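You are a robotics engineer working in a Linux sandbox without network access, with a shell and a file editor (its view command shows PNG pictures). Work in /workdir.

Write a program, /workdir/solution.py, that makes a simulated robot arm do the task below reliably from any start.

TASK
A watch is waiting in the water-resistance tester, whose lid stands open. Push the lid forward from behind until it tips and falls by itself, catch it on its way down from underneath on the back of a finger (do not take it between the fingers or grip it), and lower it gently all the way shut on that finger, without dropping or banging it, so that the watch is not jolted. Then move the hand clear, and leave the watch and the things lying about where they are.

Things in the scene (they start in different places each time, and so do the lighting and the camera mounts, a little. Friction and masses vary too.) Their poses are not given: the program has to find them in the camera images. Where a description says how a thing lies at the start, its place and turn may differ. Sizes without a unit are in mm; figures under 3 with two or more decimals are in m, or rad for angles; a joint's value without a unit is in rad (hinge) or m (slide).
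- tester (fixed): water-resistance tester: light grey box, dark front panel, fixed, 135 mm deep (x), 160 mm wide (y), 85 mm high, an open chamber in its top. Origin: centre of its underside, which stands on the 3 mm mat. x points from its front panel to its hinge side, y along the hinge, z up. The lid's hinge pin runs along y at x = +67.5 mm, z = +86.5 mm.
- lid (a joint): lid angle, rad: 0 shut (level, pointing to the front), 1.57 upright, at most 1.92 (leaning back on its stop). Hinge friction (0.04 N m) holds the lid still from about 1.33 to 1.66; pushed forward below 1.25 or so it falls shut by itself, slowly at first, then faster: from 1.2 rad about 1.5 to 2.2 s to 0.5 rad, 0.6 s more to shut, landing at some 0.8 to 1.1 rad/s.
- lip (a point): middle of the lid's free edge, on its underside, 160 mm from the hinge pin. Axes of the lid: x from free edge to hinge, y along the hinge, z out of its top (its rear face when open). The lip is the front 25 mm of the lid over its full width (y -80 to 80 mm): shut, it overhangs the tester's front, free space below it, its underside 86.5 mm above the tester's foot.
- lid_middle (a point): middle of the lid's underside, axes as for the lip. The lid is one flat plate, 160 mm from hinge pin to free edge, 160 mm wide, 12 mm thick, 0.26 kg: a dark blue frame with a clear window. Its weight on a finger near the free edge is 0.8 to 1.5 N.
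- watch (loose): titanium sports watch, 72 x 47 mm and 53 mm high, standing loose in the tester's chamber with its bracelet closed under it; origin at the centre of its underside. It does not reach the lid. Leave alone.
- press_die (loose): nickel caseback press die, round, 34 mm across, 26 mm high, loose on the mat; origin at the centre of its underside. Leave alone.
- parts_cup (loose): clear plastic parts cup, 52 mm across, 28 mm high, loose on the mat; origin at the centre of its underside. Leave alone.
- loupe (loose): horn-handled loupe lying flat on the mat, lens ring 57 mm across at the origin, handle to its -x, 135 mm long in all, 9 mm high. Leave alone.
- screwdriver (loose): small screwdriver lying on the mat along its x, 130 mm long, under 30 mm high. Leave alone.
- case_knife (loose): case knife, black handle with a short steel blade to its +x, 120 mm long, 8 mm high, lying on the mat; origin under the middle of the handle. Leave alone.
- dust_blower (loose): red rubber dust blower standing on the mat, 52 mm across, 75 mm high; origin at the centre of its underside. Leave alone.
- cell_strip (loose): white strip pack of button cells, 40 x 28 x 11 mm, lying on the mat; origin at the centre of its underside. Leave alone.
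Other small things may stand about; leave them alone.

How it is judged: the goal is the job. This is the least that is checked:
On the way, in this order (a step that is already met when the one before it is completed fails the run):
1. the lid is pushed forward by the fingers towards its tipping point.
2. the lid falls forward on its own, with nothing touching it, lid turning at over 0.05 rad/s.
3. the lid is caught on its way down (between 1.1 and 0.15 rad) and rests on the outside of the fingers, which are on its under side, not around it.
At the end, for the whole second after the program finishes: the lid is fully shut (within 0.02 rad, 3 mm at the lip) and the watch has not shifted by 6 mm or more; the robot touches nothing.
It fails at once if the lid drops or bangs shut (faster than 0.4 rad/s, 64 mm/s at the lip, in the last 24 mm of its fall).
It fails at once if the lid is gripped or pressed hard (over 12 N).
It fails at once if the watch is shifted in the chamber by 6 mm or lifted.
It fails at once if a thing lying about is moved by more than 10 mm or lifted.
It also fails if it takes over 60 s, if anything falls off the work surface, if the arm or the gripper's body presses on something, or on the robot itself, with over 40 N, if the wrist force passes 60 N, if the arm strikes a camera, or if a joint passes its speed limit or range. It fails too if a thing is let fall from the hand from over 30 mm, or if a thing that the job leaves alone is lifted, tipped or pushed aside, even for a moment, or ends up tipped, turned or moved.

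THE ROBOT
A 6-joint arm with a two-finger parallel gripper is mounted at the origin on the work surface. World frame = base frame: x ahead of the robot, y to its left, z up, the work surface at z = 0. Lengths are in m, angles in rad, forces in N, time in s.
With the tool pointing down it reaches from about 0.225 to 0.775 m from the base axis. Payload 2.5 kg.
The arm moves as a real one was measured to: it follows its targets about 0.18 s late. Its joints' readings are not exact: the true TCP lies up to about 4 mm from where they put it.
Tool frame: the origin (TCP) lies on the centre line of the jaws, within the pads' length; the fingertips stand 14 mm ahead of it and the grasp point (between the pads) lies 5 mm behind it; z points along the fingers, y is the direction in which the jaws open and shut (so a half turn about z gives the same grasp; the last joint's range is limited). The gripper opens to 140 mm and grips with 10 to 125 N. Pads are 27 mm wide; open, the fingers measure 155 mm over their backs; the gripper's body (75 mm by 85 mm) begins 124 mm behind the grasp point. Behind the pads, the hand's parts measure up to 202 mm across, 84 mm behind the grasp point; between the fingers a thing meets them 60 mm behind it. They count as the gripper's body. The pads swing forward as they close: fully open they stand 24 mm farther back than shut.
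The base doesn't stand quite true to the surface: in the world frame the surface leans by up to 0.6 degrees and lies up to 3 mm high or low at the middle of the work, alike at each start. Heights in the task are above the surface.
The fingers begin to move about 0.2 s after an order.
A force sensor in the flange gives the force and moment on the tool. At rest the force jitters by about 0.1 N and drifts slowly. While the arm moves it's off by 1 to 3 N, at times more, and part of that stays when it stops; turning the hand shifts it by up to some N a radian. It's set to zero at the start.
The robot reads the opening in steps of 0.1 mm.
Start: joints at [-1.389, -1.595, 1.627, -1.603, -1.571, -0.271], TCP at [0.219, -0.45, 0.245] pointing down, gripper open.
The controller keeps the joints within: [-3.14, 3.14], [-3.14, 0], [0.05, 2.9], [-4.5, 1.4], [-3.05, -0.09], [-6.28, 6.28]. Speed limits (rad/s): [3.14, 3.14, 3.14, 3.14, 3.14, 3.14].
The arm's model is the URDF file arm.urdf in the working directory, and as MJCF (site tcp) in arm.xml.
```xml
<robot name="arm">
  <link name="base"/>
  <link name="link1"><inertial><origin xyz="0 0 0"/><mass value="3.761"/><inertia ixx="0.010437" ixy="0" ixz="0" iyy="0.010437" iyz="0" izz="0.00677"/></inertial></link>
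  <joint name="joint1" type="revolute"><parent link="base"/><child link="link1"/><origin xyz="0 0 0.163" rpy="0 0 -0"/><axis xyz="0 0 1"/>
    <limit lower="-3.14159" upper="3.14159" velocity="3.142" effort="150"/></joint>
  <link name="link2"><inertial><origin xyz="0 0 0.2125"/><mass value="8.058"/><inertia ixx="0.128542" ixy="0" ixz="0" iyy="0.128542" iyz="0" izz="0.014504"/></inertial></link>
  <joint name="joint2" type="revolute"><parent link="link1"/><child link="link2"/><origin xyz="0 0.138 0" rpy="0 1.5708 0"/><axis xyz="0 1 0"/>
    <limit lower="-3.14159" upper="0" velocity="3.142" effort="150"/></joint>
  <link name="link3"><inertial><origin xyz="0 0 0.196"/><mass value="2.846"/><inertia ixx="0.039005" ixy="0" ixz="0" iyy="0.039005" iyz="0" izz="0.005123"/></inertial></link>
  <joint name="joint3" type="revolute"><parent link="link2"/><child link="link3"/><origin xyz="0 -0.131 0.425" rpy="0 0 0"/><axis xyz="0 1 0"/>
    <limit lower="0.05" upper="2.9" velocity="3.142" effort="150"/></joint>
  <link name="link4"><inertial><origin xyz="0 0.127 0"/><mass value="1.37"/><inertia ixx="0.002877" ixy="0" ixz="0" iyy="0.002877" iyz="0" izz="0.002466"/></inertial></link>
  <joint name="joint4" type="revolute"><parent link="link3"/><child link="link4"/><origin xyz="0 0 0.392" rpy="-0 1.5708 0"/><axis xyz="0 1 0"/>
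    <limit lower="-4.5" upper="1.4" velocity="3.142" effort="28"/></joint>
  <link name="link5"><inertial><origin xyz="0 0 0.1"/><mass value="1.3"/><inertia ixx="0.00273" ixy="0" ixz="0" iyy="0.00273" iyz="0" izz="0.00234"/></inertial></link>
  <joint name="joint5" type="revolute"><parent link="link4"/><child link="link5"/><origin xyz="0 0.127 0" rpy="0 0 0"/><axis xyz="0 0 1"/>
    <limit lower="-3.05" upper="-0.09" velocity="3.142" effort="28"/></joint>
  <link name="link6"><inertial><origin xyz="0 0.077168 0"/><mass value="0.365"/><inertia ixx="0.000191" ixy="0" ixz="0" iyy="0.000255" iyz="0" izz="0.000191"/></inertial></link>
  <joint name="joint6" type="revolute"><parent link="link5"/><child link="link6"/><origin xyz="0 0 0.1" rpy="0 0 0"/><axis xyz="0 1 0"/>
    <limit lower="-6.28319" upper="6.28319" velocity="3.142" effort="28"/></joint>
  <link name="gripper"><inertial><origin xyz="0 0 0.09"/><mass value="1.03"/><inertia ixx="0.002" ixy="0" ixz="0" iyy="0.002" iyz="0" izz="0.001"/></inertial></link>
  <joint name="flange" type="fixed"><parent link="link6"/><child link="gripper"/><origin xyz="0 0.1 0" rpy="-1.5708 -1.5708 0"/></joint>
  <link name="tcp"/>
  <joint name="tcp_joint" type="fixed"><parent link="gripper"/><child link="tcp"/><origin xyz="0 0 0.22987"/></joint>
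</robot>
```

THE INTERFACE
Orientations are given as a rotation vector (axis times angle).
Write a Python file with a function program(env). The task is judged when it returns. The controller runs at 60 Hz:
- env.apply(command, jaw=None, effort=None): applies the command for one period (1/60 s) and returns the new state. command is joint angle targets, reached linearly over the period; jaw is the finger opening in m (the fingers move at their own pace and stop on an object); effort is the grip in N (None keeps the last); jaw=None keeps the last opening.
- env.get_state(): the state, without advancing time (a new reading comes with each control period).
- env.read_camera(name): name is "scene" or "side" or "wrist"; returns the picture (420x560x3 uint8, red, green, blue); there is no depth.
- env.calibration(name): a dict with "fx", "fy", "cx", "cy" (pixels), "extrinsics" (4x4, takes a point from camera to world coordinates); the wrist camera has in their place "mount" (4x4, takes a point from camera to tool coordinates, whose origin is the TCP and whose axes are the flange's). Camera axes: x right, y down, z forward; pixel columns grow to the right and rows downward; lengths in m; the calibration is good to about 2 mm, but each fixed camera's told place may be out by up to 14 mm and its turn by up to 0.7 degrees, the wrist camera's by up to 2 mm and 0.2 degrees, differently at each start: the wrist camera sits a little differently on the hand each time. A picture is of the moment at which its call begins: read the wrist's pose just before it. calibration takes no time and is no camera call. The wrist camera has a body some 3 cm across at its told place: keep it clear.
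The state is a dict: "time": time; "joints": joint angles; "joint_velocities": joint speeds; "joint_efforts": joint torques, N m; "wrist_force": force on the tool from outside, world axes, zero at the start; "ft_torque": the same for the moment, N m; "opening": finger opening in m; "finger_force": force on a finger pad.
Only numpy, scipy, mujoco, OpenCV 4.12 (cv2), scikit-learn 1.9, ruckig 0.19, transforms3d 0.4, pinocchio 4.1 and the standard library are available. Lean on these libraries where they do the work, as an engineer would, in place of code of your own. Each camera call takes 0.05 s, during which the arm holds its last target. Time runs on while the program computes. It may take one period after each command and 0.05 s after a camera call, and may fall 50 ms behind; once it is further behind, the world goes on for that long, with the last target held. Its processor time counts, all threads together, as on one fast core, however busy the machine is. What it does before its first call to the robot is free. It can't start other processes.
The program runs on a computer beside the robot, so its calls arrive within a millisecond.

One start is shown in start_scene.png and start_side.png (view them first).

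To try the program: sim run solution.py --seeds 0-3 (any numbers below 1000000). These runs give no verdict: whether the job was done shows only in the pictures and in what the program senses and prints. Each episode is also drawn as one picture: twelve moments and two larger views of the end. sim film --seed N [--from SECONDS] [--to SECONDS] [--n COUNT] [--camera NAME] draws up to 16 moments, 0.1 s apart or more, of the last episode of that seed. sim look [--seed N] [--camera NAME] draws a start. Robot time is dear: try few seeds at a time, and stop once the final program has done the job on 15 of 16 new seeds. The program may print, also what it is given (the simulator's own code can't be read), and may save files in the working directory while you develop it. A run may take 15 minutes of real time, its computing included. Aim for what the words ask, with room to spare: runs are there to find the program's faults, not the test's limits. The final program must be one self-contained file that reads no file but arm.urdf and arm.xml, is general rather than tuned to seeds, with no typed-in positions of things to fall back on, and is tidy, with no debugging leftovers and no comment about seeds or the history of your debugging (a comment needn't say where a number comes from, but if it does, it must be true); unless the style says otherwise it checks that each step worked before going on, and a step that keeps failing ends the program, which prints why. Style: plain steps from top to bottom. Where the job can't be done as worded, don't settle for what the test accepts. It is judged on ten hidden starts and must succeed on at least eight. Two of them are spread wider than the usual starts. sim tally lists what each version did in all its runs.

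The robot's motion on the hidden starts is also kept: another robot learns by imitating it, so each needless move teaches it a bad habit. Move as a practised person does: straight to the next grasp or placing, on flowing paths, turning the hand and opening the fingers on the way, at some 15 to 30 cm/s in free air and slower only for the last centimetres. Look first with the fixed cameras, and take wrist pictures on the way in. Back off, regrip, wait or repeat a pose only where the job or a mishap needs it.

View /workdir/start_scene.png

View /workdir/start_side.png

```bash
cd /workdir; ls -la; cat arm.xml; sim --help; nproc
```

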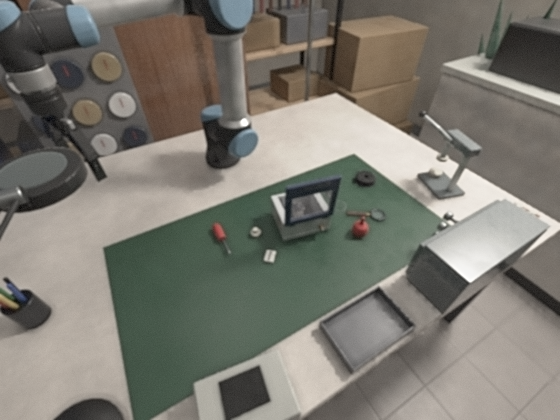

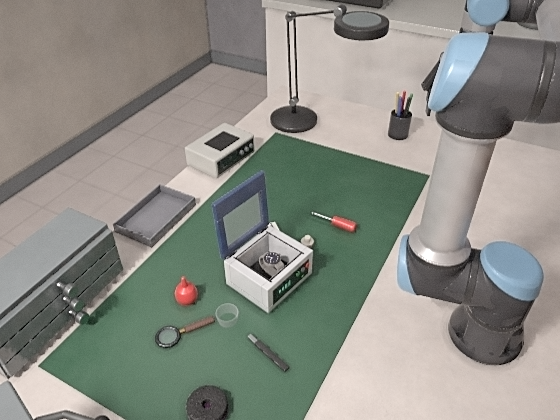

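```text
total 676
drwxr-xr-x  3 agent agent   4096 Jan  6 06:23 .
drwxr-xr-x 23 root  root    4096 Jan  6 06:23 ..
-rw-r--r--  1 agent agent   2854 Jan  1  1970 arm.urdf
-rw-r--r--  1 agent agent   1910 Jan  1  1970 arm.xml
drwxr-xr-x  2 agent agent   4096 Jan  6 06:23 pics
-rw-r--r--  1 agent agent 322280 Jan  1  1970 start_scene.png
-rw-r--r--  1 agent agent 346101 Jan  1  1970 start_side.png
<mujoco model="arm">
  <compiler angle="radian" eulerseq="XYZ"/>
  <worldbody>
    <body name="link1" pos="0 0 0.163" euler="0 0 -0">
      <joint name="joint1" axis="0 0 1" range="-3.14159 3.14159" armature="2.92"/>
      <inertial pos="0 0 0" mass="3.761" fullinertia="0.010437 0.010437 0.00677 0 0 0"/>
      <body name="link2" pos="0 0.138 0" euler="0 1.5708 0">
        <joint name="joint2" axis="0 1 0" range="-3.14159 0" armature="2.93"/>
        <inertial pos="0 0 0.2125" mass="8.058" fullinertia="0.128542 0.128542 0.014504 0 0 0"/>
        <body name="link3" pos="0 -0.131 0.425" euler="0 0 0">
          <joint name="joint3" axis="0 1 0" range="0.05 2.9" armature="2.59"/>
          <inertial pos="0 0 0.196" mass="2.846" fullinertia="0.039005 0.039005 0.005123 0 0 0"/>
          <body name="link4" pos="0 0 0.392" euler="-0 1.5708 0">
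            <joint name="joint4" axis="0 1 0" range="-4.5 1.4" armature="0.304"/>
            <inertial pos="0 0.127 0" mass="1.37" fullinertia="0.002877 0.002877 0.002466 0 0 0"/>
            <body name="link5" pos="0 0.127 0" euler="0 0 0">
              <joint name="joint5" axis="0 0 1" range="-3.05 -0.09" armature="0.299"/>
              <inertial pos="0 0 0.1" mass="1.3" fullinertia="0.00273 0.00273 0.00234 0 0 0"/>
              <body name="link6" pos="0 0 0.1" euler="0 0 0">
                <joint name="joint6" axis="0 1 0" range="-6.28319 6.28319" armature="0.292"/>
                <inertial pos="0 0.077168 0" mass="0.365" fullinertia="0.000191 0.000255 0.000191 0 0 0"/>
                <body name="gripper" pos="0 0.1 0" euler="-1.5708 -1.5708 0">
                  <inertial pos="0 0 0.090" mass="1.03" diaginertia="0.002 0.002 0.001"/>
                  <site name="tcp" pos="0 0 0.22987"/>
                </body>
              </body>
            </body>
          </body>
        </body>
      </body>
    </body>
  </worldbody>
</mujoco>usage: sim [-h] {run,look,film,tally} ...

positional arguments:
  {run,look,film,tally}

options:
  -h, --help            show this help message and exit
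4
```

```bash
cd /workdir; sim run --help; sim look --help; sim film --help; sim tally --help; for s in 0 1 2 3 4 5; do sim look --seed $s; done; ls pics
```

```text
usage: sim run [-h] [--seeds SEEDS] [--film] program

positional arguments:
  program

options:
  -h, --help     show this help message and exit
  --seeds SEEDS
  --film
usage: sim look [-h] [--seed SEED] [--camera CAMERA]

options:
  -h, --help       show this help message and exit
  --seed SEED
  --camera CAMERA
usage: sim film [-h] [--seed SEED] [--from START] [--to STOP] [--n N]
                [--camera CAMERA]

options:
  -h, --help       show this help message and exit
  --seed SEED
  --from START
  --to STOP
  --n N
  --camera CAMERA
usage: sim tally [-h] [program]

positional arguments:
  program

options:
  -h, --help  show this help message and exit
picture: /workdir/pics/look_1.png
picture: /workdir/pics/look_2.png
picture: /workdir/pics/look_3.png
picture: /workdir/pics/look_4.png
picture: /workdir/pics/look_5.png
picture: /workdir/pics/look_6.png
look_1.png
look_2.png
look_3.png
look_4.png
look_5.png
look_6.png
```

View /workdir/pics/look_1.png

```bash
cd /workdir; mkdir -p dev; cat > dev/snap.py <<'E'
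import numpy as np, cv2, pickle, time, os
def program(env):
    d={}
    for n in ("scene","side","wrist"):
        d[n]=(env.read_camera(n), env.calibration(n))
    d['state']=env.get_state()
    k=len([f for f in os.listdir('/workdir/dev') if f.startswith('snap_')])
    pickle.dump(d,open(f'/workdir/dev/snap_{k}.pkl','wb'))
    np.set_printoptions(precision=4,suppress=True)
    if k<2:
        for n in ("scene","side","wrist"): print(n,d[n][1])
        print(d['state'])
E
sim run dev/snap.py --seeds 0-1; ls dev
```

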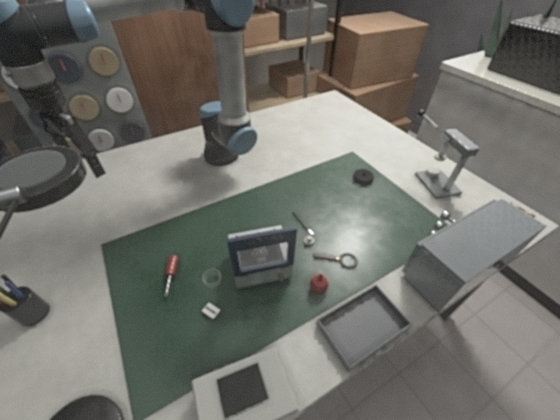

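```text
seed 0: ran (1.45 s)
  peaks (forces smoothed over 0.04 s; joint_speed as a share of its limit): {'wrist_N': 0.02, 'joint_speed': 0.0}
  printed:
    scene {'fx': 288.21731206653203, 'fy': 288.21731206653203, 'cx': 279.04155710769214, 'cy': 208.75177751839473, 'extrinsics': array([[ 0.5055,  0.618 , -0.6022,  1.0284],
           [ 0.8627, -0.351 ,  0.364 , -0.3209],
           [ 0.0136, -0.7035, -0.7106,  0.7528],
           [ 0.    ,  0.    ,  0.    ,  1.    ]])}
    side {'fx': 499.91306481173064, 'fy': 499.91306481173064, 'cx': 269.59361171987695, 'cy': 202.8083288878316, 'extrinsics': array([[-0.8663, -0.3239,  0.3803,  0.08  ],
           [-0.4994,  0.5462, -0.6725,  0.7866],
           [ 0.0101, -0.7725, -0.635 ,  0.9167],
           [ 0.    ,  0.    ,  0.    ,  1.    ]])}
    wrist {'fx': 366.3425306216933, 'fy': 366.3425306216933, 'cx': 278.95315640657515, 'cy': 206.66842377516892, 'mount': array([[-0.0001, -0.9748, -0.2232,  0.0729],
           [ 1.    , -0.0001,  0.0001,  0.0181],
           [-0.0001, -0.2232,  0.9748, -0.2099],
           [ 0.    ,  0.    ,  0.    ,  1.    ]])}
    {'time': 0.15, 'joints': array([-1.3893, -1.5945,  1.6272, -1.6035, -1.5708, -0.2713]), 'joint_velocities': array([-0.0013, -0.0007, -0.0015,  0.0001, -0.0006, -0.0001]), 'joint_efforts': array([ -0.2227, -22.3831, -23.7412,  -2.6578,  -0.0035,   0.0036]), 'wrist_force': array([-0.0347,  0.126 , -0.0972]), 'ft_torque': array([-0.0017,  0.0053, -0.0063]), 'finger_force': 0.0, 'opening': 0.13994399999999999}
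seed 1: ran (1.45 s)
  peaks (forces smoothed over 0.04 s; joint_speed as a share of its limit): {'wrist_N': 0.02, 'joint_speed': 0.0}
  printed:
    scene {'fx': 288.21731206653203, 'fy': 288.21731206653203, 'cx': 279.04155710769214, 'cy': 208.75177751839473, 'extrinsics': array([[ 0.5347,  0.5838, -0.611 ,  1.0349],
           [ 0.8449, -0.3531,  0.4019, -0.3397],
           [ 0.0189, -0.7311, -0.682 ,  0.7067],
           [ 0.    ,  0.    ,  0.    ,  1.    ]])}
    side {'fx': 499.91306481173064, 'fy': 499.91306481173064, 'cx': 269.59361171987695, 'cy': 202.8083288878316, 'extrinsics': array([[-0.8822, -0.285 ,  0.3748,  0.0797],
           [-0.4704,  0.5697, -0.6739,  0.8   ],
           [-0.0215, -0.7708, -0.6367,  0.9322],
           [ 0.    ,  0.    ,  0.    ,  1.    ]])}
    wrist {'fx': 366.3425306216933, 'fy': 366.3425306216933, 'cx': 278.95315640657515, 'cy': 206.66842377516892, 'mount': array([[-0.0001, -0.9748, -0.2232,  0.0729],
           [ 1.    , -0.0001,  0.0001,  0.0181],
           [-0.0001, -0.2232,  0.9748, -0.2099],
           [ 0.    ,  0.    ,  0.    ,  1.    ]])}
    {'time': 0.15, 'joints': array([-1.3893, -1.5945,  1.6272, -1.6035, -1.5708, -0.2713]), 'joint_velocities': array([-0.0004,  0.0002,  0.0006, -0.0029, -0.0005,  0.0001]), 'joint_efforts': array([ -0.2187, -22.3772, -23.7354,  -2.6562,  -0.0049,  -0.0038]), 'wrist_force': array([ 0.1347, -0.0372,  0.0217]), 'ft_torque': array([-0.0025, -0.0046,  0.0084]), 'finger_force': 0.0, 'opening': 0.13994399999999999}
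2 run
snap.py
snap_0.pkl
snap_1.pkl
```

```bash
cd /workdir; mkdir -p dev/looks; for s in $(seq 0 11); do for c in side scene; do p=$(sim look --seed $s --camera $c | awk '{print $2}'); cp $p dev/looks/${c}_$s.png; done; done
python3 -c "
import cv2,numpy as np
for c in ('side','scene'):
    I=[cv2.imread(f'dev/looks/{c}_{s}.png') for s in range(12)]
    print(I[0].shape)
    cv2.imwrite(f'dev/{c}_all.png',np.vstack([np.hstack(I[i*3:i*3+3]) for i in range(4)]))
"; sim look --seed 0 --camera wrist
```

View /workdir/dev/side_all.png

View /workdir/dev/scene_all.png

```text
(420, 560, 3)
(420, 560, 3)
picture: /workdir/pics/look_31.png
```

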